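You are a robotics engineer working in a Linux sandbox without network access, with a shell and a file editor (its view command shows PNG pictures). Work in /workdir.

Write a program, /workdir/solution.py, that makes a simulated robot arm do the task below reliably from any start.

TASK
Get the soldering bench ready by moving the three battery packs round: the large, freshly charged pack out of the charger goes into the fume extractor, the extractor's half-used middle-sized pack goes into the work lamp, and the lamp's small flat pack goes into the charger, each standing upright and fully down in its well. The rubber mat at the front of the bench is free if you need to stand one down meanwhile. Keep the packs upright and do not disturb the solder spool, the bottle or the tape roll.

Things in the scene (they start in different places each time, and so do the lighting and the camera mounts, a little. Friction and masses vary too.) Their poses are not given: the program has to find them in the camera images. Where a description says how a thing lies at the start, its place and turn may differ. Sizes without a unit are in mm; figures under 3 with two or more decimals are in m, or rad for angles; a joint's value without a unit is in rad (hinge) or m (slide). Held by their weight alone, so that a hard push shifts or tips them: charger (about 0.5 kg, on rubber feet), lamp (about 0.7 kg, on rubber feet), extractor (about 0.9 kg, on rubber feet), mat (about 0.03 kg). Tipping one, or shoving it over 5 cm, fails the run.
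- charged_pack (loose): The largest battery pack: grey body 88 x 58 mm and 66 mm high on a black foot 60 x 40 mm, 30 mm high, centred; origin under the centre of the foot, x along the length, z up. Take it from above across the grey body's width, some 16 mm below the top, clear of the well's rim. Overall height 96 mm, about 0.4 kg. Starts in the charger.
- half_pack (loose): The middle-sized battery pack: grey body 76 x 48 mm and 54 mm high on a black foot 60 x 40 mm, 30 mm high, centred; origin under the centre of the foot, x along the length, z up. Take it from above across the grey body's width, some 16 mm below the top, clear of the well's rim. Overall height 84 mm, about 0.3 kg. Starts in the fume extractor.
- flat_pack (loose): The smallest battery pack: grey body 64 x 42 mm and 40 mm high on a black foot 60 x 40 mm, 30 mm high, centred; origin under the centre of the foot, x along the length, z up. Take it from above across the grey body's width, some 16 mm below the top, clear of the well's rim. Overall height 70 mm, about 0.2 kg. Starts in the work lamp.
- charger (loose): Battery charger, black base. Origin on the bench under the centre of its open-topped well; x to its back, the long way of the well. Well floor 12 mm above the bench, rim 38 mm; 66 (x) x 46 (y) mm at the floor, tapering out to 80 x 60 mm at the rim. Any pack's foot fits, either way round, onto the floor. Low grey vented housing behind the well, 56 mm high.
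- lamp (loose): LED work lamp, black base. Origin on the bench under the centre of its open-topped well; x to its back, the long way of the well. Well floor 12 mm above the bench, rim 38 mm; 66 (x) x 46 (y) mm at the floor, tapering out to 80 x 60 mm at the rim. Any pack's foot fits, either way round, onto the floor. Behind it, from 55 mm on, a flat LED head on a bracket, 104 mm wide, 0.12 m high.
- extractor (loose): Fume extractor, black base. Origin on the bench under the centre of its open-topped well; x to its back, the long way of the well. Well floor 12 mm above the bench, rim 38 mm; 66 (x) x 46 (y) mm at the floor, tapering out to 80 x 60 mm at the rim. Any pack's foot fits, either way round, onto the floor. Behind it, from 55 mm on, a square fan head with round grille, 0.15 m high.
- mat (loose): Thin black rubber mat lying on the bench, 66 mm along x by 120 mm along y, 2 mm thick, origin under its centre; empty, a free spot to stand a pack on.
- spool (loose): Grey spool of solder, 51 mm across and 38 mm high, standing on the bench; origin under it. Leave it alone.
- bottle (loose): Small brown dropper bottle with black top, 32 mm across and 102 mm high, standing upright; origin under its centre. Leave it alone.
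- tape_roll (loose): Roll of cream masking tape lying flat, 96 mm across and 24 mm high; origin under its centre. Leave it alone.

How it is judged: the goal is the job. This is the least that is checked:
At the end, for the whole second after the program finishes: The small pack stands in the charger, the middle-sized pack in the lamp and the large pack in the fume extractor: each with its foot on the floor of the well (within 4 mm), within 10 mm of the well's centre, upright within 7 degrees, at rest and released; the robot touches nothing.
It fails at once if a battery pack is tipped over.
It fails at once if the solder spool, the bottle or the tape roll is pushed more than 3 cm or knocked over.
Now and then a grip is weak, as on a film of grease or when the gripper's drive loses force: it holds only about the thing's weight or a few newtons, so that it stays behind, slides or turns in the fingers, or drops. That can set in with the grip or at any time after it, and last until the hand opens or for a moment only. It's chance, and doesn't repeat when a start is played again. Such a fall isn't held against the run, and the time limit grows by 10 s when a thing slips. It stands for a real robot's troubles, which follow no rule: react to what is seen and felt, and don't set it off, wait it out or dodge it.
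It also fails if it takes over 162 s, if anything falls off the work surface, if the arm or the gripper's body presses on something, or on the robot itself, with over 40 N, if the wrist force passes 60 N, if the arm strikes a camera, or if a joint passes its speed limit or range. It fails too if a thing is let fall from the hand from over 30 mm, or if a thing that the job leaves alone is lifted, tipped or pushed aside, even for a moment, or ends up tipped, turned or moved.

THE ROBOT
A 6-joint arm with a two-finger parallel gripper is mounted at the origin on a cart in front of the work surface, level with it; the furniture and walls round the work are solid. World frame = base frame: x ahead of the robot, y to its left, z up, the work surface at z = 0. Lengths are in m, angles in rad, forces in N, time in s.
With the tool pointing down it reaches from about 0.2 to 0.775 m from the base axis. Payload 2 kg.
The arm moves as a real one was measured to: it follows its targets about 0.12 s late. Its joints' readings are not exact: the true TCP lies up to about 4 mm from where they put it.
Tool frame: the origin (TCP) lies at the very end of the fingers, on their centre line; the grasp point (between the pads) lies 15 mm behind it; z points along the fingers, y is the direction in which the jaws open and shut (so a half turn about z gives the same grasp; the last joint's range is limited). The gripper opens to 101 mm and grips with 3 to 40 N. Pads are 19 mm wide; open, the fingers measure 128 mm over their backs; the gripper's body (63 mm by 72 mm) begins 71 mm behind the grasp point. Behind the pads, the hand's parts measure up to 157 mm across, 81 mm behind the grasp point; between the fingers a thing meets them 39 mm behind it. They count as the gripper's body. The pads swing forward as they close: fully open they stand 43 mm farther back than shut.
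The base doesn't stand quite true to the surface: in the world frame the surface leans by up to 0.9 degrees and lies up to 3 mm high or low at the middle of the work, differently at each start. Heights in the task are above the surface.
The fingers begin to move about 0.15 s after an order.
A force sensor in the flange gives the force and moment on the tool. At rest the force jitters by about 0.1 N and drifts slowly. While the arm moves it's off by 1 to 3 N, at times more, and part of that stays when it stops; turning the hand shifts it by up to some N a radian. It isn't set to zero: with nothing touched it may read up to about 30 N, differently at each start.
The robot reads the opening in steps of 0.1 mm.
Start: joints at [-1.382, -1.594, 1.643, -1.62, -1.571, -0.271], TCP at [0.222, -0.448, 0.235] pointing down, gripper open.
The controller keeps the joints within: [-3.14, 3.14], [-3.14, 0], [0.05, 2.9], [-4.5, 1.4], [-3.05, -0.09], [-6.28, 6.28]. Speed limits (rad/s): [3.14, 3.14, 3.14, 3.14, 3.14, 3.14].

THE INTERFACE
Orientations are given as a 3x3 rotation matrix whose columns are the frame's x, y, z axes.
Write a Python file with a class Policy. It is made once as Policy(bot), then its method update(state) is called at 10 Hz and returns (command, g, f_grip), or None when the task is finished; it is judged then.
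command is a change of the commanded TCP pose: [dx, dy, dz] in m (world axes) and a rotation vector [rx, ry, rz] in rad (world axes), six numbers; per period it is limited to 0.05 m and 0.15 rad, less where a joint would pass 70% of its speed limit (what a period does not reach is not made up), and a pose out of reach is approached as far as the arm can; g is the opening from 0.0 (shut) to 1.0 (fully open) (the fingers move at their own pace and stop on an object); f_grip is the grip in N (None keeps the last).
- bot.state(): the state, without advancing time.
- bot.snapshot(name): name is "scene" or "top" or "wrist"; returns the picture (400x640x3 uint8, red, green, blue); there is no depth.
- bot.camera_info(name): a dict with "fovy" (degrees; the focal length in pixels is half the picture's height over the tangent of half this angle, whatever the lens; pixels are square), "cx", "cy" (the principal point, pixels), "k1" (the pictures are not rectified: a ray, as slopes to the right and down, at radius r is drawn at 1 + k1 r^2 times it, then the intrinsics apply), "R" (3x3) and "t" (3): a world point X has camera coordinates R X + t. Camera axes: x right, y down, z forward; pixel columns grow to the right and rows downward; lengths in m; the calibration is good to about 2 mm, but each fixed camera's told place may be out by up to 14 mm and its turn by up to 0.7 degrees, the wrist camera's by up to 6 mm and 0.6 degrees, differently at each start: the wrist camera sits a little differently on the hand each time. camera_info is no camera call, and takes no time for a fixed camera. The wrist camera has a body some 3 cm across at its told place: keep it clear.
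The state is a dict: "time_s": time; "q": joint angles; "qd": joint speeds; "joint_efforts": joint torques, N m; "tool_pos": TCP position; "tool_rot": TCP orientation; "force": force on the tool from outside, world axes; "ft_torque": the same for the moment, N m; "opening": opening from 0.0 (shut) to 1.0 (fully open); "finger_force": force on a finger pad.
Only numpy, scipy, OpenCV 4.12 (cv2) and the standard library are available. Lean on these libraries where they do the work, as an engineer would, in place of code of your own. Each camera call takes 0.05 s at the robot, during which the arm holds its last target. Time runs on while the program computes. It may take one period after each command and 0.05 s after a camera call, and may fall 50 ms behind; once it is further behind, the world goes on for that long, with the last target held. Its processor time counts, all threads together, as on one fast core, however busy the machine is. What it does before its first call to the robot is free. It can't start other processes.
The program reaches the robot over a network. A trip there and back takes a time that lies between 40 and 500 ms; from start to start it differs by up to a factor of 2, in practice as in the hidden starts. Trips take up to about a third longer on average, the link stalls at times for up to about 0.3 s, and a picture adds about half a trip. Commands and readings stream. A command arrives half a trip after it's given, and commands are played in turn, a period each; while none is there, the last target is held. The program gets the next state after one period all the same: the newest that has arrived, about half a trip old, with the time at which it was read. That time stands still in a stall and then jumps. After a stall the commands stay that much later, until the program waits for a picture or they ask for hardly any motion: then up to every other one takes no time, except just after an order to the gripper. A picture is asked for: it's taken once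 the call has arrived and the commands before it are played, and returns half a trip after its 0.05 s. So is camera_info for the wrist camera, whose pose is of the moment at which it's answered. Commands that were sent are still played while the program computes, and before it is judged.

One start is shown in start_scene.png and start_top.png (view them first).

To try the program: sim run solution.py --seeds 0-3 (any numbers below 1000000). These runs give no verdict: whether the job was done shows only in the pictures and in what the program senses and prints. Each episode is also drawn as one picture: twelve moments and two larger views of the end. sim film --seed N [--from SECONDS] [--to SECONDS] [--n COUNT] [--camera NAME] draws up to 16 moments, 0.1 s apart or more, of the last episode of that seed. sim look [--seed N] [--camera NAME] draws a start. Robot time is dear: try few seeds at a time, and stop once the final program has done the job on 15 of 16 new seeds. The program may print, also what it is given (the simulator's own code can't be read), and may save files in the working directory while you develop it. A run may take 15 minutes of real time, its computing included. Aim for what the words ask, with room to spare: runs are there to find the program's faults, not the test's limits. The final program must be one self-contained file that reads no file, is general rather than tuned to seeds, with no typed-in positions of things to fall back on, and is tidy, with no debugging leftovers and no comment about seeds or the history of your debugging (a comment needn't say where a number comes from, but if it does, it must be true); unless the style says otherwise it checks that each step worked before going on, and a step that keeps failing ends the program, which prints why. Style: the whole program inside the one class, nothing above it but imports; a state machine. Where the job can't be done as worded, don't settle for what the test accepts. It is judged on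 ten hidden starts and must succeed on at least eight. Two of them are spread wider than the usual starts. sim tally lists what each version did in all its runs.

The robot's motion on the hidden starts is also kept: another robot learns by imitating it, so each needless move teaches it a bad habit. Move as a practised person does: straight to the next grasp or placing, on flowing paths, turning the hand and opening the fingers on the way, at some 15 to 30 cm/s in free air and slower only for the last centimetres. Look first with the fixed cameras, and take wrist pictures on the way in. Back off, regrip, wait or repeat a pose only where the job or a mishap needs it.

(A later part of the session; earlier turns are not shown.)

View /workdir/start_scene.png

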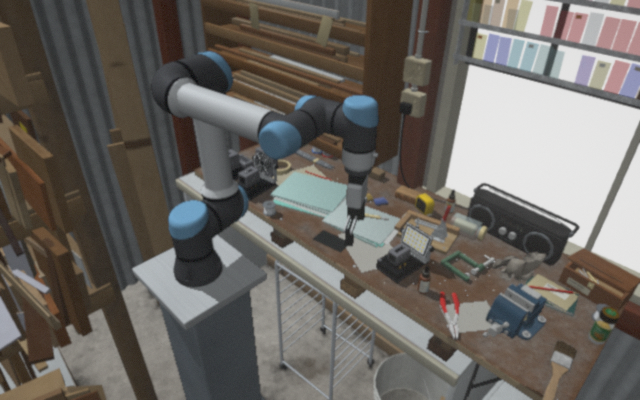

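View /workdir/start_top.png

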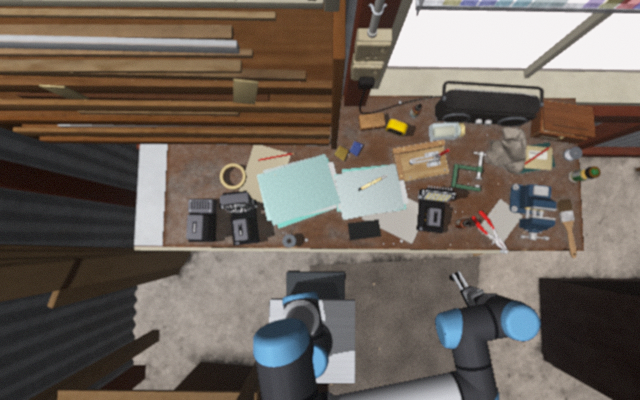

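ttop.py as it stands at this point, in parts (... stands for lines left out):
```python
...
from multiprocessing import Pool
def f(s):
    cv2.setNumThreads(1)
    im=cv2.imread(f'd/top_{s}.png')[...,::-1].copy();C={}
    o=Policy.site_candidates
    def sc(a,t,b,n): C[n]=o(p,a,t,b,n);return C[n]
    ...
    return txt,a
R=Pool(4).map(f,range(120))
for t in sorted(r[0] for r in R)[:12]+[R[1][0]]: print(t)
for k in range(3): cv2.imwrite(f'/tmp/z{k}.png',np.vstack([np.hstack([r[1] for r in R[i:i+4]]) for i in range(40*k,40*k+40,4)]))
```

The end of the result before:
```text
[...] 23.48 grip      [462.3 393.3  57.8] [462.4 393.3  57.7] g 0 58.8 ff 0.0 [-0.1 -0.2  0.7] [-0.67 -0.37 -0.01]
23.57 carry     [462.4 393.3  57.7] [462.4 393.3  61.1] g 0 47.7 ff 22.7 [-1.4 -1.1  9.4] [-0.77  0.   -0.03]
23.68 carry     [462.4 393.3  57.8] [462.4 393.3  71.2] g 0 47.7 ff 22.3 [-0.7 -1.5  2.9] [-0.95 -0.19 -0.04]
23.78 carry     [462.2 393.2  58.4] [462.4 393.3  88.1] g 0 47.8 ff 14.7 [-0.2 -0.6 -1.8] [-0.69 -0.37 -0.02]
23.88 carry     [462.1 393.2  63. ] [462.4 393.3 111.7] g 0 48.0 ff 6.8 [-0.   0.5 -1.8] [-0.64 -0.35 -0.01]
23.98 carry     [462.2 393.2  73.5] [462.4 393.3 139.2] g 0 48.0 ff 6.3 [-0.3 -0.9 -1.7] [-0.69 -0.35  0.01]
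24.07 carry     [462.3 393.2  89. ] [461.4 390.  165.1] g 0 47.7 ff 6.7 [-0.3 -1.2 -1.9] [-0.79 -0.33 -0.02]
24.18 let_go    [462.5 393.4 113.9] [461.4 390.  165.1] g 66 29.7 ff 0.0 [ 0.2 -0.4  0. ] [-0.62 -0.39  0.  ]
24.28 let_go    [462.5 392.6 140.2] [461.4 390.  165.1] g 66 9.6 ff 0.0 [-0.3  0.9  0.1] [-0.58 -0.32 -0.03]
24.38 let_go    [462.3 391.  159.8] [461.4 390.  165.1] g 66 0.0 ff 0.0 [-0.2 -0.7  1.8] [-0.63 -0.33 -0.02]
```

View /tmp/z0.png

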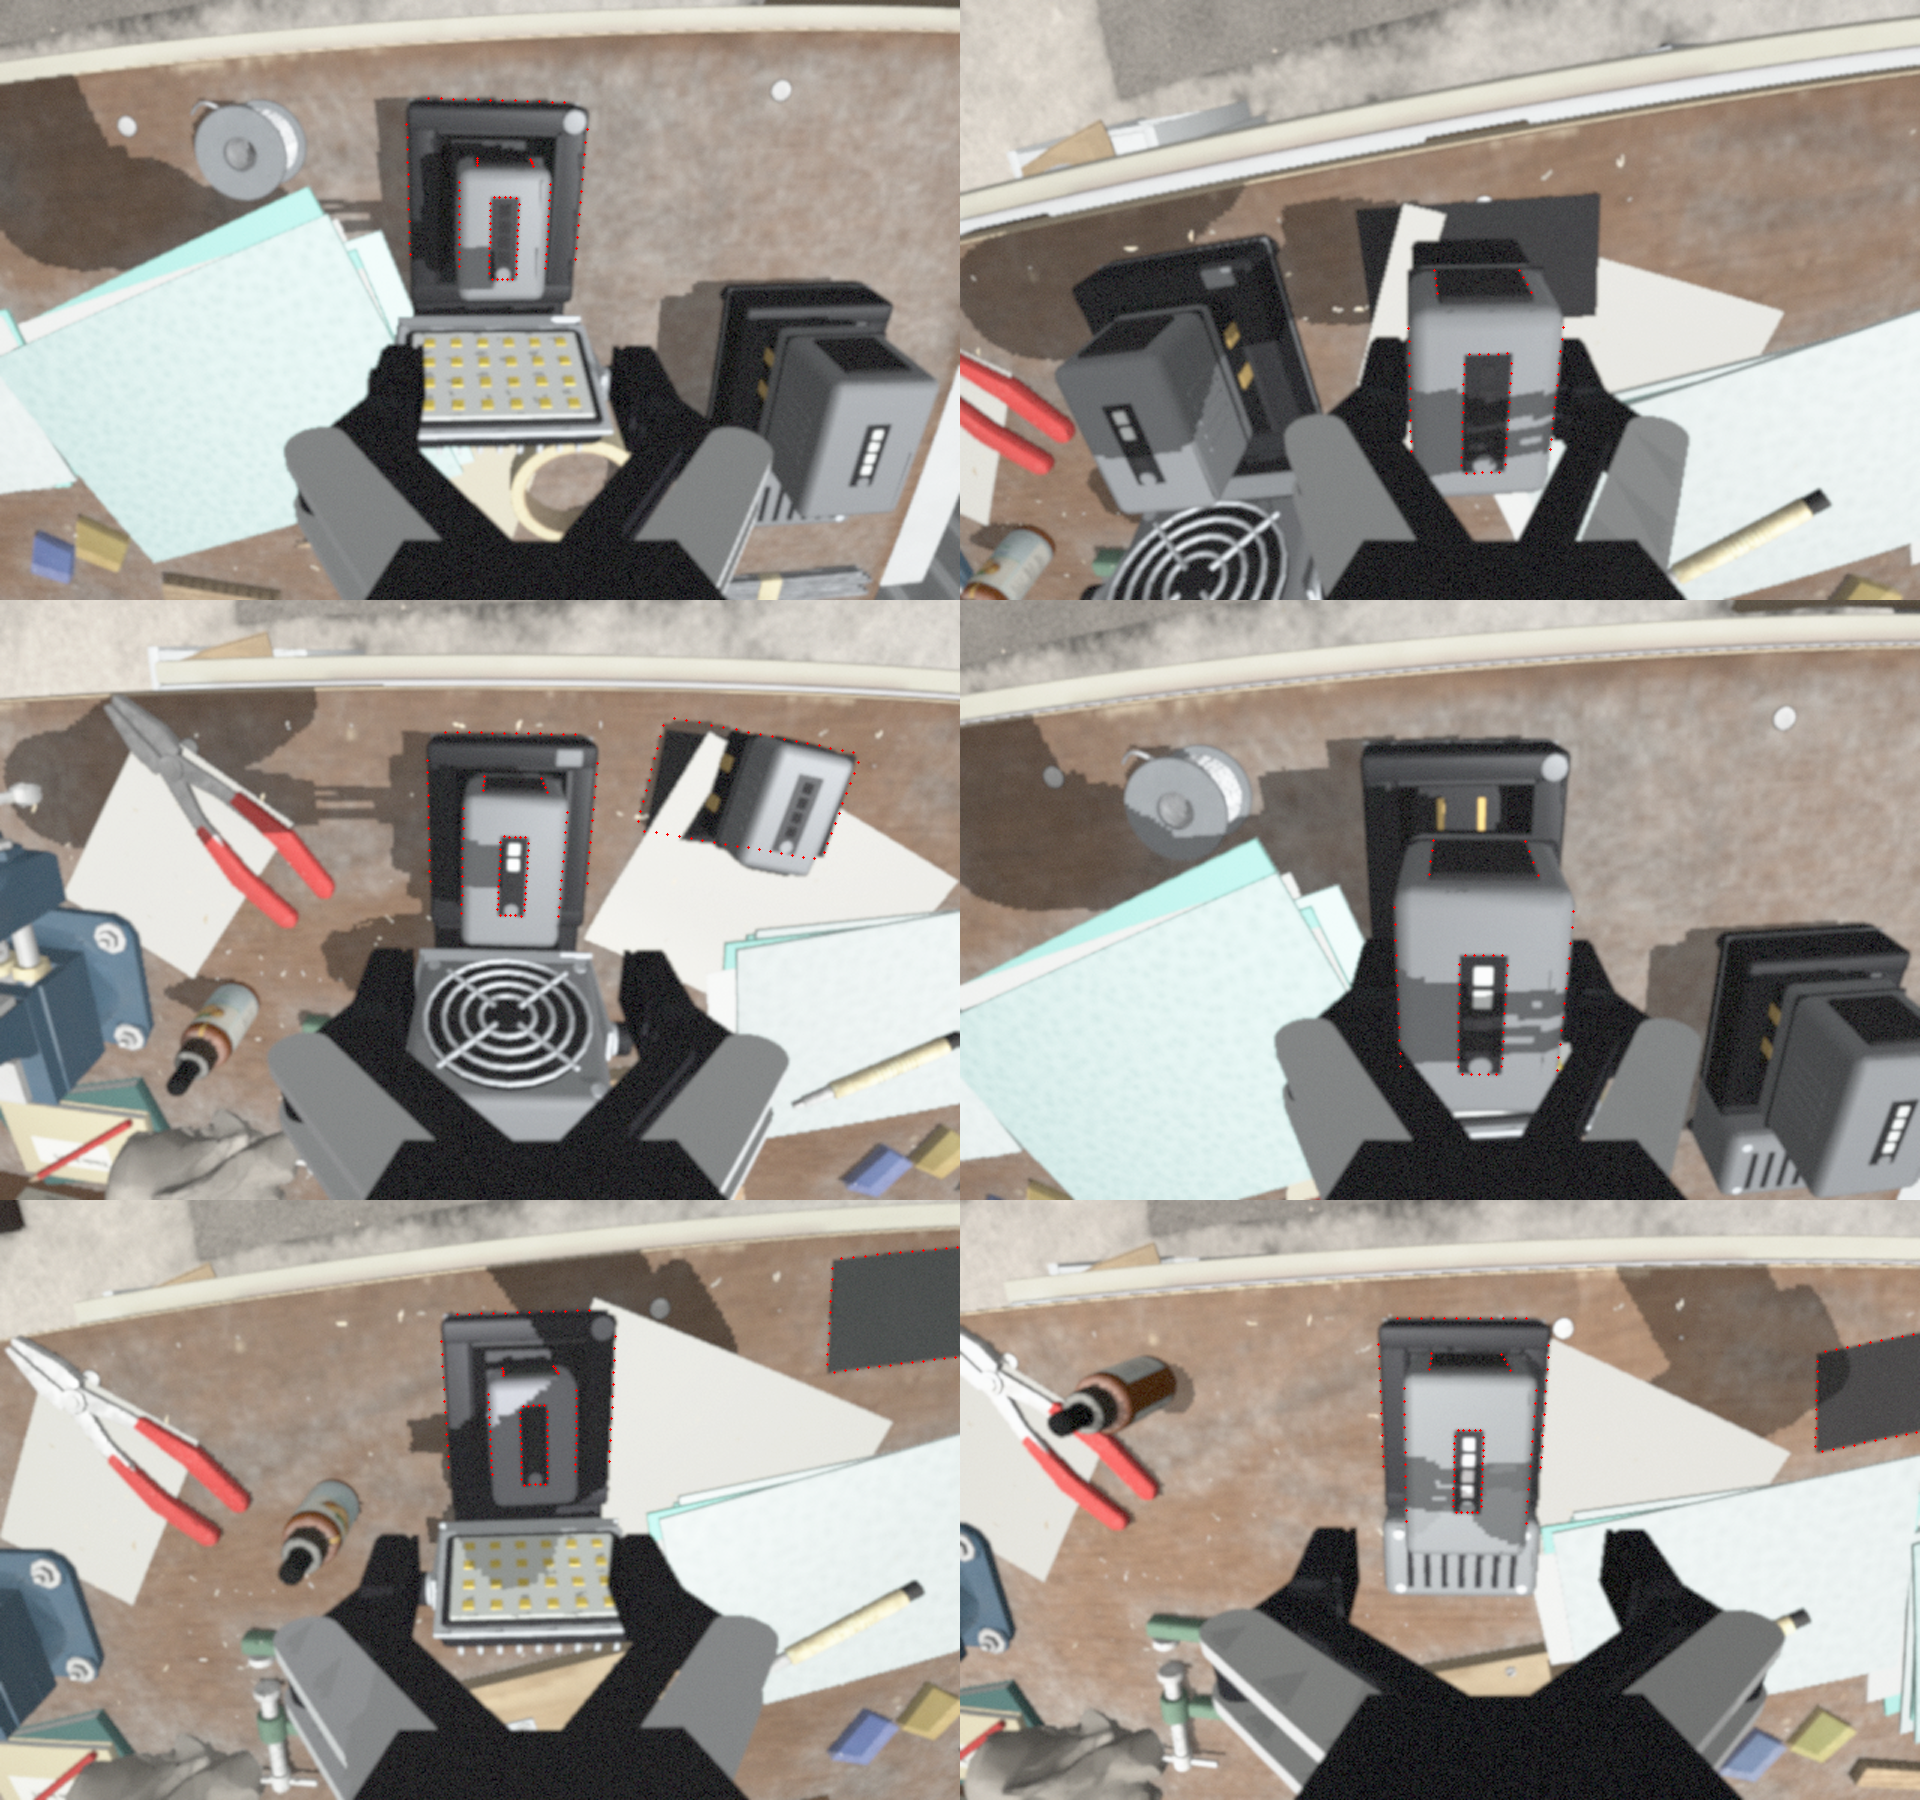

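```bash
cd /workdir; cat > m5.py <<'E'
from ov import *
import glob
rows=[]
for tag in sys.argv[1:]:
    R=load(tag);P=[q for q in R['pics'] if q['state']!='survey']
    for a,b in zip(P,P[1:]):
        if a['state']=='locate' and b['state']=='inspect':
            p,im,cam=setup(R,a);pl=p.place_of[p.pack];w=pl!='mat' and pl not in p.measured
            pose,well=p.find_pack(im,cam,p.expected_pose(),w)
            e=p.pack_edges(p.seen_from(cam,pose));zp=p.fit(im,cam,lambda v:p.moved(p.matrix(np.r_[v,0,0]),e),pose[:4],(.01,.01,.01,.1))[0]
            zb=pose[:4]*np.nan
            if w: e=p.base_edges(p.seen_from(cam,pose));zb=p.fit(im,cam,lambda v:p.moved(p.matrix(np.r_[v,0,0]),e),well[:4],(.01,.01,.01,.1))[0]
            lag=(a['st']['tool_pos']-a['target'][:3])*1e3
            p,im,cam=setup(R,b);cam=(p.lens,p.mount);g=p.pose(p.in_hand);e=p.pack_edges(p.seen_from(cam,g))
            h,s=p.fit(im,cam,lambda v:p.moved(p.matrix(np.r_[v,0,0]),e),g[:4],(.01,.01,.01,.1))
            z=pose[2]+h[2]-g[2];r=np.array([pose[2]-z,zp[2]-z,zb[2]-z,h[0],h[1],h[3]])*1e3;rows.append(r)
            print(tag,p.pack[:3],r.round(1),round(s,2),lag.round(1),abs(a['st']['qd']).max().round(3))
print(np.nanmean(rows,0),np.nanstd(rows,0))
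E
python3 m5.py 49437 12961 1489 61439 99139
```

```text
49437 sma [-3.8 -2.4 -4.2 -1.7  0.   3. ] 0.83 [-0.2 -0.   0. ] 0.05
49437 mid [-2.5 -1.9 -3.  -0.4  0.1 -0.9] 0.82 [-0.1 -0.3  0.1] 0.009
49437 lar [-0.6 -1.1 -0.8 -0.1  0.1 -1.9] 0.8 [-0.1 -0.3 -0. ] 0.012
49437 sma [-1.5 -1.5  nan -0.2  0.1  1.2] 0.94 [ 0.1 -0.1 -0.3] 0.018
12961 sma [-4.2 -6.6 -3.8 -1.3  0.8 20.3] 0.56 [-0.2 -0.5  0. ] 0.045
12961 mid [-2.3 -0.7 -3.2 -0.8  0.  -3.9] 0.82 [-0.1  0.3  0.1] 0.008
12961 lar [-3.2 -2.  -4.4 -1.   0.1 -2.9] 0.77 [-0.2 -0.2  0.1] 0.009
12961 sma [-2.1 -2.1  nan  0.2  0.2  2.7] 0.89 [ 0.1 -0.2  0.3] 0.022
1489 sma [-2.9  1.9 -4.9 -1.2  0.1  9.5] 0.83 [-0.2  0.   0. ] 0.053
1489 mid [-2.8  0.4 -4.1 -0.5  0.1 -2.8] 0.8 [-0.1 -0.3  0.1] 0.011
1489 lar [-0.4 -0.1 -3.9  0.1  0.1 -0.6] 0.73 [-0.1 -0.3  0. ] 0.008
1489 sma [-0.5 -0.6  nan  0.   0.   5. ] 0.82 [-0.   0.4  0.2] 0.015
61439 mid [-2.8 -2.3 -3.  -1.   0.2 -4.1] 0.79 [-0.2 -0.5  0. ] 0.048
61439 lar [-3.6 -2.4 -4.4 -1.1  0.1 -3.3] 0.74 [-0.1  0.3  0.1] 0.009
61439 sma [-3.1 -2.2 -3.4 -0.6  0.2 -1.5] 0.89 [-0.2 -0.2  0. ] 0.011
61439 mid [-2.6 -2.6  nan -0.2  0.2  3.8] 0.8 [ 0.  -0.2  0.3] 0.018
99139 lar [-3.3 -3.2 -3.5 -1.2  0.2  0.7] 0.76 [-0.2 -0.   0. ] 0.04
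99139 sma [-2.5 -0.9 -3.1  0.1  0.2  2.2] 0.83 [-0.1 -0.3  0.1] 0.016
99139 mid [-1.5 -1.5  nan -0.1  0.2 -0.9] 0.76 [-0.  -0.1 -0. ] 0.008
99139 lar [-3.8 -3.8  nan -0.6 -0.   1.9] 0.67 [-0.   0.3  0.1] 0.013
[-2.5013 -1.7752 -3.5381 -0.5888  0.1546  1.3769] [1.0779 1.6855 0.9521 0.5484 0.173  5.4614]
```

```bash
cd /workdir; python3 - <<'E'
s=open('solution.py').read()
def between(a,b,new):
    global s
    i=s.index(a);j=s.index(b,i) if b else len(s);s=s[:i]+new+s[j:]
def rep(a,b):
    global s
    assert a in s,a
    s=s.replace(a,b)
rep("    FIRM, LIGHT = 22.0, 7.0     # grip for carrying, and one that yields as the pack comes down, N\n",
"    GRASP_DEPTH = 18.0      # of the pads' centre below a pack's top, mm\n    FIRM, HARD = 22.0, 40.0     # grip for carrying, and for when it weakens, N\n    LIGHT = 7.0             # grip that yields as the pack comes down, N\n")
rep("0.28, 0.10, 0.015","0.28, 0.10, 0.02")
rep("        self.pose_of = {}               # last known pose of each pack that has been looked at\n",
"        self.pose_of = {}               # last known pose of each pack that has been looked at\n        self.mat_options = []           # places that look like the mat from above, best first\n        self.strayed = False            # whether the pack left the fingers by itself\n")
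between("    def survey(self):","    # ------------------------------------------------------------------ what is known",'''    def survey(self):
        """Finds the devices and the mat from above, and calibrates the wrist camera."""
        self.site, self.mat_options = self.find_sites(self.bot.snapshot("top"), self.bot.camera_info("top"))
        if not self.mat_options:
            return self.retry("the devices and the mat are not all seen", self.survey)
        self.site["mat"] = self.mat_options[0]
        if not self.calibrate_wrist_camera():
            return self.retry("the wrist camera does not see the gripper", self.survey)
        return self.choose

    def choose(self):
        """Takes the pack whose new well is free, or else the one nearest the mat, to stand it there."""
        waiting = [pack for pack in self.GOAL if self.place_of[pack] != self.GOAL[pack]]
        if not waiting:
            self.plan((self.raised(self.target, 0.07), self.FAST))
            return self.withdraw
        ready = [pack for pack in waiting if self.GOAL[pack] not in self.place_of.values()]
        self.pack = min(ready or waiting, key=lambda pack: self.apart(self.site[self.place_of[pack]], self.site["mat"]))
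        self.destination = self.GOAL[self.pack] if ready else "mat"
        self.strayed = False
        return self.set_out

    def set_out(self):
        """Plans the move to the viewpoint above the pack, out from between the devices first."""
        view = self.at_height(self.upright(self.expected_pose()), self.LOOK_HEIGHT)
        distance = self.apart(view, self.target)
        crest = self.LOOK_HEIGHT + min(0.04, 0.15 * distance)
        legs = [(view, self.FAST)]
        if self.target[2] < self.LOOK_HEIGHT and distance > 0.01:
            over = self.at_height(view + 0.15 * (self.target - view), crest)
            legs = [(self.at_height(self.target, crest), self.FAST, 0.07), (over, self.FAST, 0.1)] + legs
        self.plan(*legs)
        return self.approach

    def approach(self):
        """Travels to the viewpoint, setting the fingers on the way."""
        if self.now["tool_pos"][2] > self.LOOK_HEIGHT - 0.02:
            self.opening = self.clear_opening()
        if self.path:
            return None
        return self.search if self.strayed else self.locate

    def locate(self):
        """Measures the pack, and its well and the mat if they are new."""
        picture, camera = self.wrist_view()
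        place = self.place_of[self.pack]
        new_well = place != "mat" and place not in self.measured
        pose, well, support = self.find_pack(picture, camera, self.expected_pose(), new_well)
        seen = self.read_gauge(picture, camera, pose)
        if new_well and support > 0.3 and seen not in (None, self.pack) and self.place_of[seen] not in self.measured:
            other = self.place_of[seen]
            self.site[place], self.site[other] = self.site[other], self.site[place]
            return self.retry("the gauge shows another pack than expected", self.choose)
        if support < 0.5:
            self.strayed = not new_well
            return self.retry("the pack is not where it should be", self.set_out)
        if new_well:
            self.record_well(place, well)
        if self.destination == "mat" and "mat" not in self.measured:
            self.find_mat(picture, camera, pose)
        self.pose_of[self.pack] = pose
        return self.aim

    def search(self):
        """Looks for a pack that left the fingers: it may be seated already, or stand anywhere."""
        pose = self.find_strayed_pack(*self.wrist_view())
        if pose is None:
            return self.retry("the pack is not found standing", self.search)
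        self.pose_of[self.pack] = pose
        offset = pose - self.site[self.destination]
        margin = 0.015 if self.destination == "mat" else 0.006
        if np.hypot(*offset[:2]) < margin and abs(offset[2]) < 0.004 and not offset[4:].any():
            self.place_of[self.pack] = self.destination
            return self.choose
        if self.apart(pose, self.target) > 0.04:
            return self.retry("the pack needs a closer look", self.set_out)
        return self.aim

    def aim(self):
        """Plans the way down to the grasp."""
        _, width, height = self.SIZE[self.pack]
        self.in_hand = np.eye(4)
        self.in_hand[2, 3] = (self.GRASP_DEPTH + 15 + self.pad_setback(width) - height) / 1000
        grasp = self.hand_pose_for(self.pose_of[self.pack])
        above = grasp + np.r_[self.rotation(grasp).apply((0, 0, 0.047)), 0, 0, 0]
        self.rest_force = self.now["force"]
        self.opening = self.clear_opening()
        self.plan((above, self.FAST, 0.012), (grasp, self.NEAR))
        return self.reach

    def reach(self):
        """Goes down round the pack, unless the fingers run into something."""
        if np.linalg.norm(self.force()) > self.BUMP:
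            self.target_is_blocked()
            self.strayed = True
            return self.retry("the fingers hit something on the way down", self.let_go)
        return self.grip if len(self.path) <= 1 else None

    def grip(self):
        """Closes the fingers, and lifts once they press on something as wide as the pack."""
        self.opening, self.squeeze = 0.0, self.FIRM
        if self.holding() and self.now["finger_force"] > 0.6 * self.FIRM:
            self.plan_carry()
            return self.carry
        if self.ticks > 14:
            self.strayed = True
            return self.retry("the grip does not hold", self.let_go)
        return None

    def carry(self):
        """Carries the pack to above its destination, gripping harder if the grip weakens."""
        if not self.holding():
            return self.lost
        if self.now["finger_force"] < 0.6 * self.FIRM:
            self.squeeze = self.HARD
        return None if self.path else self.inspect

    def inspect(self):
        """Checks how the pack sits in the fingers, and plans the way down."""
        picture, camera = self.wrist_view()
        if not self.holding():
            return self.lost
        self.measure_hold(picture)
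        if self.destination not in self.measured:
            self.remeasure_destination(picture, camera)
        self.goal = self.hand_pose_for(self.site[self.destination])
        self.rest_force = self.now["force"]
        self.plan((self.raised(self.goal, 0.035), self.FAST, 0.01),
                  (self.raised(self.goal, 0.003), self.NEAR), end_speed=self.CREEP)
        return self.lower

    def lower(self):
        """Lowers the pack to just above the floor, easing the grip for the last centimetres."""
        if not self.holding():
            return self.lost
        if len(self.path) <= 3:
            self.squeeze = self.LIGHT
        if self.force()[2] > self.BUMP:
            self.target_is_blocked()
            return self.confirm
        return None if self.path else self.seat

    def seat(self):
        """Creeps down until the foot is felt to meet the floor."""
        if not self.holding():
            return self.lost
        above = self.now["tool_pos"][2] - self.goal[2]
        slack = self.floor_slack()
        if self.force()[2] > self.TOUCH:
            self.target_is_blocked()
            return self.release if abs(above) < slack else self.confirm
        if above < -slack - 0.003:
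            return self.confirm
        lead_limit = min(self.target[2], self.now["tool_pos"][2] - 0.007)
        self.path = [self.at_height(self.target, max(self.target[2] - self.CREEP * self.PERIOD, lead_limit))]
        return None

    def confirm(self):
        """After an unexpected feel, looks whether the pack is down; if not, lifts it for another try."""
        if self.ticks < 3:
            return None
        picture, _ = self.wrist_view()
        if not self.holding():
            return self.lost
        self.measure_hold(picture)
        self.goal = self.hand_pose_for(self.site[self.destination])
        if abs(self.now["tool_pos"][2] - self.goal[2]) < self.floor_slack():
            return self.release
        self.measured.discard(self.destination)
        self.squeeze = self.FIRM
        return self.retry("the pack does not come down on the floor", self.back_off)

    def back_off(self):
        if self.ticks == 2:
            self.plan((self.at_height(self.target, self.goal[2] + 0.06), self.NEAR))
            return self.carry
        return None

    def release(self):
        """Opens the fingers from the seated pack."""
        self.opening = self.clear_opening()
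        if self.now["opening"] * self.STROKE > self.SIZE[self.pack][1] + 3:
            self.pose_of[self.pack] = self.site[self.destination].copy()
            self.place_of[self.pack] = self.destination
            return self.choose
        return self.give_up("the fingers do not open") if self.ticks > 30 else None

    def lost(self):
        """Notes where the pack left the fingers."""
        here = self.hand_pose()
        for known in (self.site[self.destination], self.pose_of[self.pack], self.at_height(here, 0.0)):
            if self.apart(known, here) < 0.03:
                self.pose_of[self.pack] = known.copy()
                break
        self.strayed = True
        self.brake()
        return self.retry("the pack slipped out of the fingers", self.let_go)

    def let_go(self):
        """Opens the fingers before the hand moves on to look for the pack."""
        self.opening = self.clear_opening()
        if self.ticks > 30:
            return self.give_up("the fingers do not open")
        return self.set_out if not self.path and self.now["opening"] > self.opening - 0.08 else None

    def withdraw(self):
        """Lifts the hand clear of the last pack."""
        if self.path:
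            return None
        print("Done: all three packs are seated in their new wells.")
        return self.finished

''')
between("    def placing_pose(self):","    # ------------------------------------------------------------------ poses and paths",'''    def hand_pose_for(self, pack_pose):
        """The hand pose at which the held pack has this pose."""
        return self.pose(self.matrix(pack_pose) @ np.linalg.inv(self.in_hand))

    def floor_slack(self):
        """How far from its measured height the destination's floor may be felt."""
        return 0.01 if self.destination == "mat" else 0.004

    def record_well(self, name, pose):
        """Stores a measured well, and corrects the places seen only from above by the same shift."""
        shift = pose[:3] - self.site[name][:3]
        self.site[name] = pose
        self.measured.add(name)
        for other in self.FIRST_PACK.keys() - self.measured:
            self.site[other][:3] += shift
        if len(self.measured) == 1:
            for option in self.mat_options:
                option[:3] += shift

''')
rep('''    def plan(self, *legs, end_speed=0.0, rest=0):''','''    @staticmethod
    def upright(pose):
        return np.r_[pose[:4], 0.0, 0.0]

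    @staticmethod
    def apart(pose, other):
        return np.linalg.norm(pose[:2] - other[:2])

    def target_is_blocked(self):
        """Draws the target back to where the hand has met something."""
        self.path = [self.at_height(self.target, max(self.target[2], self.now["tool_pos"][2] + 0.0005))]

    def brake(self):
        """Comes to a stop within the next step of the path."""
        self.path = [self.target + share * (ahead - self.target) for ahead in self.path[:1] for share in (0.6, 0.85)]

    def plan(self, *legs, end_speed=0.0):''')
rep("[legs[-1][0]] * (1 + rest)","[legs[-1][0]]")
rep("        self.path += self.path[-1:] * rest\n","")
rep("end = self.placing_pose()","end = self.hand_pose_for(self.site[self.destination])")
rep("(self.raised(end, 0.06), self.FAST), rest=1)","(self.raised(end, 0.06), self.FAST))")
between("    def site_candidates(","    # ------------------------------------------------------------------ edge models",'''    def likely_places(self, picture, camera, names, count):
        """The distinct poses within the arm's reach that look most like any of the named things."""
        matches = [self.match_site(picture, camera, faces, np.array([x, y, 0, yaw, 0, 0]), 33)
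                   for faces in map(self.appearance, names)
                   for x in (0.37, 0.59) for y in np.linspace(-0.55, 0.55, 6) for yaw in np.linspace(-0.6, 0.6, 5)]
        places = []
        for _, pose in sorted(matches, key=lambda match: -match[0]):
            if len(places) < count and all(self.apart(pose, other) > 0.07 for other in places):
                places.append(pose)
        return places

    def rate_place(self, picture, tint, camera, name, place):
        """The score and pose of the named thing at about this place."""
        faces = self.appearance(name)
        score, pose = max((self.match_site(picture, camera, faces, place + [0, 0, 0, turn, 0, 0], 7)
                           for turn in np.linspace(-0.24, 0.24, 9)), key=lambda match: match[0])
        return score - 2 * self.off_colour(tint, camera, pose), pose

    def find_sites(self, colours, info):
        """The three wells in the top picture, and the places that may be the mat, best first."""
        red, green, blue = cv2.split(colours.astype(np.float32))
        warmth = (red - blue) / (red + blue + 20)
        picture, camera = self.contrast((red + green + blue) / 3, warmth), self.camera(info)
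        tint = np.maximum(abs(cv2.blur(warmth, (3, 3))) - 0.06, 0)
        ratings = [[self.rate_place(picture, tint, camera, name, place) for name in self.FIRST_PACK]
                   for place in self.likely_places(picture, camera, self.FIRST_PACK, 7)]
        scores = np.array([[score for score, _ in row] for row in ratings])
        rows, columns = linear_sum_assignment(scores + scores.max(axis=1, keepdims=True), maximize=True)
        if scores[rows].max(axis=1).min() < 0.3:
            return {}, []
        wells = {list(self.FIRST_PACK)[column]: self.raised(ratings[row][column][1], self.FLOOR)
                 for row, column in zip(rows, columns)}
        mats = [self.rate_place(picture, tint, camera, "mat", place)
                for place in self.likely_places(picture, camera, ["mat"], 8)
                if all(self.apart(place, well) > 0.08 for well in wells.values())]
        return wells, [self.raised(pose, self.MAT_TOP) for score, pose in sorted(mats, key=lambda mat: -mat[0])
                       if score > 0.3]

''')
rep("import least_squares","import least_squares, linear_sum_assignment")
between("    def base_edges(","    def mat_edges",'''    def base_edges(self, eye):
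        """The sides and front of a device's base as seen from a point in its well's frame."""
        return np.vstack([self.edge((-45, side * 45.1, 26), (25, side * 45.1, 26), 12, (0, side, 0))
                          for side in (1, -1) if side * eye[1] < 0.055]
                         + [self.edge((-54.8, -38, -10), (-54.8, 38, -10), 12, (-1, 0, 0))])

''')
rep("    # ------------------------------------------------------------------ fitting edges to pictures",'''    def placed(self, pose, edges):
        return self.moved(self.matrix(pose), edges)

    def seen_from(self, camera, pose):
        """The camera's place in the frame of a pose."""
        return self.moved(np.linalg.inv(self.matrix(pose)), self.eye(camera))

    def in_view(self, camera, pose, edges, pack_pose):
        """Those edges of a thing at the pose that are in the picture and not behind the pack."""
        points = self.placed(pose, edges[:, 0])
        eye = self.seen_from(camera, pack_pose)
        sight = self.moved(np.linalg.inv(self.matrix(pack_pose)), points) - eye
        length, width, top = self.SIZE[self.pack]
        high = np.array([length / 2 + 2, width / 2 + 2, top]) / 1000
        crossings = (np.array([high * (-1, -1, 0), high])[:, None] - eye) / sight
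        hidden = crossings.min(axis=0).max(axis=1) < crossings.max(axis=0).min(axis=1)
        inside = (abs(self.project(camera, points) - (320, 200)) < (312, 192)).all(axis=1)
        return edges[inside & ~hidden]

    # ------------------------------------------------------------------ fitting edges to pictures''')
rep("gradient, size, tuple(np.rint(pixel)))","gradient, size, np.rint(pixel).tolist())")
rep("    def calibrate_wrist_camera(self):","    # ------------------------------------------------------------------ wrist camera measurements\n\n    def calibrate_wrist_camera(self):")
rep("lambda pose: self.moved(self.matrix(pose), edges),\n                                  start, [0.004] * 3 + [0.004] * 3)","lambda pose: self.placed(pose, edges), start, [0.004] * 6)")
i=s.rindex("    def seen_from");s=s[:i]+'''    def align(self, gradients, camera, shape, poses, reach, height):
        """The best of some poses for shape(pose) -> edges, slid to where the picture shows those edges."""
        _, shift, pose = max(((*self.best_shift(gradients, camera, self.placed(pose, shape(pose)), reach), pose)
                              for pose in poses), key=lambda match: match[0])
        return self.shifted(camera, pose, height, shift)

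    @staticmethod
    def turned(pose, turns):
        return [pose + [0, 0, 0, turn, 0, 0] for turn in turns]

    def find_pack(self, picture, camera, guess, with_well):
        """The upright pack's pose near a guess, that of the well it stands in, and their support."""
        def parts(pose):
            eye = self.seen_from(camera, pose)
            base = self.in_view(camera, pose, self.base_edges(eye), pose)
            return self.pack_edges(eye), base if with_well else base[:0]

        def poses(values):
            return self.upright(values), self.upright(values) + np.r_[values[4:6], 0, values[6], 0, 0]

        gradients, top = self.gradients(picture), self.SIZE[self.pack][2] / 1000
        for reach, turns in ((70, (-0.08, 0.08)), (10, np.linspace(-0.15, 0.15, 7))):
            guess = self.align(gradients, camera, lambda pose: np.vstack(parts(pose)),
                               self.turned(guess, turns), reach, top)
        values = np.r_[guess[:4], 0, 0, 0]
        for _ in range(2):
            edges = parts(self.upright(values))
            values, support = self.fit(picture, camera, lambda v: np.vstack(list(map(self.placed, poses(v), edges))),
                                       values, (0.01, 0.01, 0.01, 0.1, 0.001, 0.001, 0.015))
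        return *poses(values), support

    def read_gauge(self, picture, camera, pose):
        """Which pack the lit LEDs show this to be, or None."""
        spots = np.array([[(x, y, self.SIZE[self.pack][2]) for y in (0, -11, 11)] for x in (-13.6, -6, 1.6, 9.2)])
        pixels = self.project(camera, self.placed(pose, spots / 1000)).astype(np.float32)
        shades = cv2.remap(cv2.blur(picture, (3, 3)), pixels, None, cv2.INTER_LINEAR)
        lit = np.count_nonzero(shades[:, 0] > shades[:, 1:].min(axis=1))
        return next((pack for pack, count in self.LIT.items() if count == lit), None)

    def fit_tilted(self, picture, camera, guess):
        """The pack's pose near a guess with its tilt left free, and its support."""
        for _ in range(2):
            edges = self.pack_edges(self.seen_from(camera, guess))
            top = self.matrix(np.r_[0, 0, self.SIZE[self.pack][2] / 1000, 0, 0, 0])
            from_top = self.moved(np.linalg.inv(top), edges)
            top_pose, support = self.fit(picture, camera, lambda pose: self.placed(pose, from_top),
                                         self.pose(self.matrix(guess) @ top), (0.01, 0.01, 0.01, 0.1, 0.1, 0.1))
            guess = self.pose(self.matrix(top_pose) @ np.linalg.inv(top))
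        return guess, support

    def find_strayed_pack(self, picture, camera):
        """The pose of the pack standing anywhere below the hand, perhaps leaning, or None."""
        guess = self.upright(self.expected_pose())
        gradients, top = self.gradients(picture), self.SIZE[self.pack][2] / 1000
        for turns in ((0.0,), np.arange(-np.pi / 2, np.pi / 2, 0.15)):
            rough = self.align(gradients, camera, lambda pose: self.pack_edges(self.seen_from(camera, pose)),
                               self.turned(guess, turns), 40 if len(turns) == 1 else 130, top)
            pose, _, support = self.find_pack(picture, camera, rough, False)
            leaning, better = self.fit_tilted(picture, camera, pose)
            if np.hypot(*leaning[4:]) > 0.09 and better > support:
                pose, support = leaning, better
            if support > 0.6 and self.read_gauge(picture, camera, pose) == self.pack:
                pose[3] = (pose[3] + np.pi / 2) % np.pi - np.pi / 2 if not pose[4:].any() else pose[3]
                return pose
        return None

    def fit_site(self, picture, camera, guess, edges, pack_pose, reach):
        """The pose of the mat or a well near a guess, or None if the picture doesn't bear it out."""
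        edges = self.in_view(camera, guess, edges, pack_pose)
        if len(edges) < 18:
            return None
        rough = self.align(self.gradients(picture), camera, lambda _: edges, self.turned(guess, (-0.06, 0, 0.06)), reach, 0)
        values, support = self.fit(picture, camera, lambda v: self.placed(self.upright(v), edges),
                                   rough[:4], (0.005, 0.005, 0.001, 0.05))
        return self.upright(values) if support > 0.6 else None

    def find_mat(self, picture, camera, pack_pose):
        """Settles on the first place for the mat that the picture bears out or cannot show."""
        for option in self.mat_options:
            if self.apart(option, pack_pose) > 0.36:
                return
            pose = self.fit_site(picture, camera, option, self.mat_edges(), pack_pose, 15)
            if pose is not None:
                self.site["mat"] = pose
                self.measured.add("mat")
                return

    def remeasure_destination(self, picture, camera):
        """Measures what the held pack leaves in view of its destination."""
        guess = self.site[self.destination]
        edges = self.mat_edges() if self.destination == "mat" else self.base_edges(self.seen_from(camera, guess))
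        held = self.pose(self.matrix(self.hand_pose()) @ self.in_hand)
        pose = self.fit_site(picture, camera, guess, edges, held, 20)
        if pose is not None:
            self.site[self.destination] = pose
        self.measured.add(self.destination)

    def measure_hold(self, picture):
        """Updates the pack's pose in the hand, in which it may have slid or turned."""
        camera, nominal = (self.lens, self.mount), self.pose(self.in_hand)
        edges = self.pack_edges(self.seen_from(camera, nominal))
        pose, support = self.fit_tilted(picture, camera, nominal)
        if support < 0.6:
            gradients, top = self.gradients(picture), self.SIZE[self.pack][2] / 1000
            slides = [self.pose(self.matrix(np.r_[0, 0, 0.02, 0, pitch, 0])
                                @ self.matrix(self.raised(nominal, slide - 0.02)))
                      for slide in np.arange(-0.03, 0.016, 0.005) for pitch in (-0.3, -0.15, 0, 0.15, 0.3)]
            pose, support = self.fit_tilted(picture, camera, self.align(gradients, camera, lambda _: edges, slides, 8, top))
        if support < 0.5:
            return
        if np.hypot(*pose[4:]) < 0.04:
            (x, z), _ = self.fit(picture, camera, lambda v: edges + (v[0], 0, v[1]), pose[[0, 2]], (0.01, 0.01))
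            pose = np.array([x, 0, z, 0, 0, 0])
        self.in_hand = self.matrix(pose)
'''
open('solution.py','w').write(s)
E
cat > ttop.py <<'E'
from u import *
import sys,time
from solution import Policy
import solution
from scipy.optimize import linear_sum_assignment as lsa
import itertools
P,L=pickle.load(open('d/p1.pkl','rb'));ci=P[0]['ci']
p=object.__new__(Policy)
from multiprocessing import Pool
def f(s):
    cv2.setNumThreads(1);M=[]
    def l(a,maximize):
        o=sorted(sum(a[r,c] for c,r in enumerate(q)) for q in itertools.permutations(range(len(a)),3));r,c=lsa(a,maximize=True);M.append((o[-1]-o[-2],a[r].max(1).min()/2));return r,c
    solution.linear_sum_assignment=l
    im=cv2.imread(f'd/top_{s}.png')[...,::-1].copy()
    t=time.process_time();S,mats=p.find_sites(im,ci);t=time.process_time()-t
    if mats: S['mat']=mats[0]
    a=cv2.resize(im[140:265,135:500,::-1],None,fx=1.3,fy=1.3)
    for n in S:
        q=(proj(ci,S[n][:3])-[135,140])*1.3;cv2.putText(a,n[0].upper(),(int(q[0]-5),int(q[1]+5)),0,.5,(0,0,255),2)
    cv2.putText(a,str(s),(0,15),0,.5,(0,255,255),1)
    return f'{M[0][0]:.2f} {M[0][1]:.2f} seed {s} {t:.2f}s {len(mats)} '+' '.join(n[:3]+str(v[[0,1,3]].round(2)) for n,v in S.items()),a
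R=Pool(4).map(f,range(120))
for t in sorted(r[0] for r in R)[:8]: print(t)
for k in range(2): cv2.imwrite(f'/tmp/z{k}.png',np.vstack([np.hstack([r[1] for r in R[i:i+4]]) for i in range(40*k,40*k+40,4)]))
E
OMP_NUM_THREADS=1 python3 ttop.py
cat > replay.py <<'E'
from ov import *
import time
W=[];H=[]
for tag in sys.argv[1:]:
    R=load(tag)
    for q in R['pics']:
        if q['state']=='survey': continue
        p,im,cam=setup(R,q);t=time.process_time()
        if q['state']=='locate':
            pl=p.place_of[p.pack];w=pl!='mat' and pl not in p.measured
            pose,well,s=p.find_pack(im,cam,p.expected_pose(),w);t=time.process_time()-t;p.pose_of[p.pack]=pose
            t1=time.process_time();st=p.find_strayed_pack(im,cam);t1=time.process_time()-t1
            print(tag,p.pack[:3],(pose[:4]*1e3).round(1),((well-pose)[[0,1,3]]*1e3).round(1),round(s,2),p.read_gauge(im,cam,pose)==p.pack,f'{t:.3f} {t1:.3f}',None if st is None else ((st-pose)*1e3).round(1))
            if w: W.append((well-pose)[[0,1,3]]*1e3)
        else:
            g=p.pose(p.in_hand);p.measure_hold(im);print('     hold',((p.pose(p.in_hand)-g)*1e3).round(1),f'{time.process_time()-t:.3f}')
print(np.mean(W,0),np.std(W,0))
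E
python3 replay.py 49437 12961 1489 61439 99139
```

View /tmp/z0.png

```text
0.13 0.49 seed 20 0.65s 3 lam[ 0.42 -0.38  0.12] cha[0.48 0.28 0.06] ext[ 0.39  0.46 -0.06] mat[ 0.37 -0.26  0.  ]
0.16 0.53 seed 21 0.63s 2 cha[ 0.39  0.26 -0.12] lam[ 0.35 -0.4  -0.06] ext[0.49 0.5  0.  ] mat[ 0.34 -0.17 -0.12]
0.17 0.49 seed 106 0.66s 4 cha[0.42 0.31 0.06] lam[ 0.38 -0.39  0.  ] ext[0.42 0.52 0.06] mat[ 0.36 -0.25 -0.18]
0.17 0.58 seed 77 0.62s 2 cha[ 0.45  0.29 -0.06] ext[ 0.46  0.43 -0.06] lam[ 0.4  -0.43  0.06] mat[ 0.4  -0.27 -0.06]
0.18 0.56 seed 27 0.63s 2 cha[0.45 0.35 0.06] lam[ 0.38 -0.45 -0.06] ext[0.45 0.51 0.06] mat[ 0.41 -0.16  0.06]
0.18 0.61 seed 11 0.63s 3 lam[ 0.36 -0.4   0.  ] cha[0.47 0.49 0.  ] ext[0.39 0.27 0.  ] mat[ 0.34 -0.24 -0.06]
0.20 0.53 seed 65 0.62s 3 cha[ 0.41 -0.41 -0.06] lam[ 0.38  0.26 -0.12] ext[ 0.41  0.49 -0.18] mat[ 0.38 -0.26 -0.12]
0.20 0.58 seed 12 0.64s 3 cha[ 0.38 -0.39 -0.12] ext[0.41 0.3  0.  ] lam[ 0.51  0.42 -0.12] mat[ 0.39 -0.14  0.  ]
49437 sma [ 405.4 -423.9   10.9   11.8] [  1.5   0.4 -26.1] 0.92 True 0.035 0.037 [ 0.6 -0.1 -1.6 -0.3  0.   0. ]
     hold [-1.8  0.   3.9  0.   0.   0. ] 0.011
49437 mid [414.9 321.9  11.1  38.6] [ -0.2   0.9 -13. ] 0.96 True 0.032 0.036 [ 0.5  0.1 -1.7 -0.6  0.   0. ]
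     hold [-0.6  0.   2.9 -0.   0.   0. ] 0.010
49437 lar [458.3 476.   10.9 160. ] [-6.5 -0.1 29.1] 0.85 True 0.033 0.037 [ 0.7  0.1 -1.9 -3.1  0.   0. ]
     hold [-0.3  0.   0.9  0.   0.   0. ] 0.012
49437 sma [ 413.4 -252.1   -1.2 -268.9] [0. 0. 0.] 0.88 True 0.027 0.038 [ 0. -0. -0. -0.  0.  0.]
49437 sma [ 413.3 -251.4   -0.  -273.8] [0. 0. 0.] 0.89 True 0.026 0.040 [ 0.  0. -0. -0.  0.  0.]
     hold [-0.4  0.   1.8  0.   0.   0. ] 0.012
12961 sma [426.1 246.1  16.  -69.7] [ -0.8  -3.9 -12.2] 0.77 True 0.035 0.041 [ 1.5  0.2 -6.  -2.1  0.   0. ]
     hold [ -2.9  -5.1   5.6  -7.4  10.1 -87.1] 0.011
12961 mid [ 417.6 -488.5    4.9  -29.9] [ 1.4  0.8 18.1] 0.93 True 0.035 0.039 [ 0.4  0.1 -1.   0.3  0.   0. ]
     hold [-1.   0.   2.6 -0.   0.   0. ] 0.013
12961 lar [543.3 429.6  13.1 -19.1] [-1.   0.3  1.7] 0.94 True 0.036 0.042 [ 0.3 -0.  -0.8  0.4  0.   0. ]
     hold [-1.4  0.   3.8  0.   0.   0. ] 0.013
12961 sma [ 365.5 -382.7  -19.2 -219.2] [0. 0. 0.] 0.32 False 0.031 0.043 [27.6 37.8 12.9 33.1  0.   0. ]
     hold [-0.3  0.   2.9  0.   0.   0. ] 0.013
1489 sma [ 419.6 -415.9    5.3  -69.3] [  0.7   0.7 -13.5] 0.92 True 0.033 0.036 [-0.6 -0.1  2.   0.5  0.   0. ]
     hold [-1.2  0.   2.9  0.   0.   0. ] 0.011
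1489 mid [411.  280.    8.6  -8.7] [ 1.5 -0.6 28.2] 0.94 True 0.032 0.038 [-0.1 -0.   0.4 -0.1  0.   0. ]
     hold [-0.9  0.   3.3 -0.   0.   0. ] 0.011
1489 lar [458.4 409.3   9.4  41.1] [ 1.9 -1.  11.2] 0.92 True 0.031 0.035 [ 0.1  0.  -0.2 -0.   0.   0. ]
     hold [-0.1  0.   0.7  0.   0.   0. ] 0.011
1489 sma [ 383.3 -171.1   -4.1   36. ] [0. 0. 0.] 0.97 True 0.025 0.033 [-0. -0.  0. -0.  0.  0.]
     hold [-0.1 -0.   0.7 -0.   0.   0. ] 0.011
61439 mid [450.6 258.6  12.9  80.5] [ 1.2 -0.1  5.7] 0.92 True 0.034 0.039 [ 0.8  0.1 -2.4  2.1  0.   0. ]
     hold [-1.6  0.   4.1 -0.   0.   0. ] 0.012
61439 lar [ 420.4 -434.3   13.8  -96.7] [ 0.1 -0.8 17. ] 0.96 True 0.034 0.038 [ 0.4 -0.  -1.2 -0.4  0.   0. ]
     hold [-1.3 -0.   4.  -0.   0.   0. ] 0.012
61439 sma [568.7 432.9  10.1 118.6] [ 1.3 -2.2 14.4] 0.95 True 0.034 0.040 [ 0.5  0.2 -2.1  1.8  0.   0. ]
     hold [-1.3 -0.   4.4  0.   0.   0. ] 0.012
61439 mid [ 396.8 -299.3    2.2 -243.8] [0. 0. 0.] 0.82 True 0.027 0.041 [ 0.  -0.  -0.   0.1  0.   0. ]
     hold [-0.5  0.   3.3  0.   0.   0. ] 0.013
99139 lar [ 419.4 -393.7    4.   -64.2] [-1.2 -0.4  9.6] 0.87 True 0.032 0.035 [ 0.9  0.1 -2.8 -0.9  0.   0. ]
     hold [-1.6  0.   4.1  0.   0.   0. ] 0.010
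99139 sma [ 421.7  252.3   13.7 -104.9] [ 1.6 -1.3 -1.7] 0.92 True 0.032 0.036 [ 0.3  0.  -1.3 -0.8  0.   0. ]
     hold [-0.3  0.   3.3 -0.   0.   0. ] 0.010
99139 mid [461.6 393.3  14.8 -60.3] [ 0.7 -0.2  3.8] 0.93 True 0.032 0.037 [ 0.6  0.1 -2.2  3.8  0.   0. ]
99139 mid [462.  393.   13.4 -58.5] [0. 0. 0.] 0.91 True 0.025 0.035 [-0. -0.  0. -0.  0.  0.]
     hold [-0.5 -0.   2.3 -0.   0.   0. ] 0.011
99139 lar [ 412.4 -111.8   -5.   164.4] [0. 0. 0.] 0.83 True 0.025 0.035 [-0.  0.  0.  0.  0.  0.]
     hold [-0.5 -0.   3.7  0.   0.   0. ] 0.011
[ 0.161  -0.4951  4.8223] [ 2.0423  1.2221 15.425 ]
```

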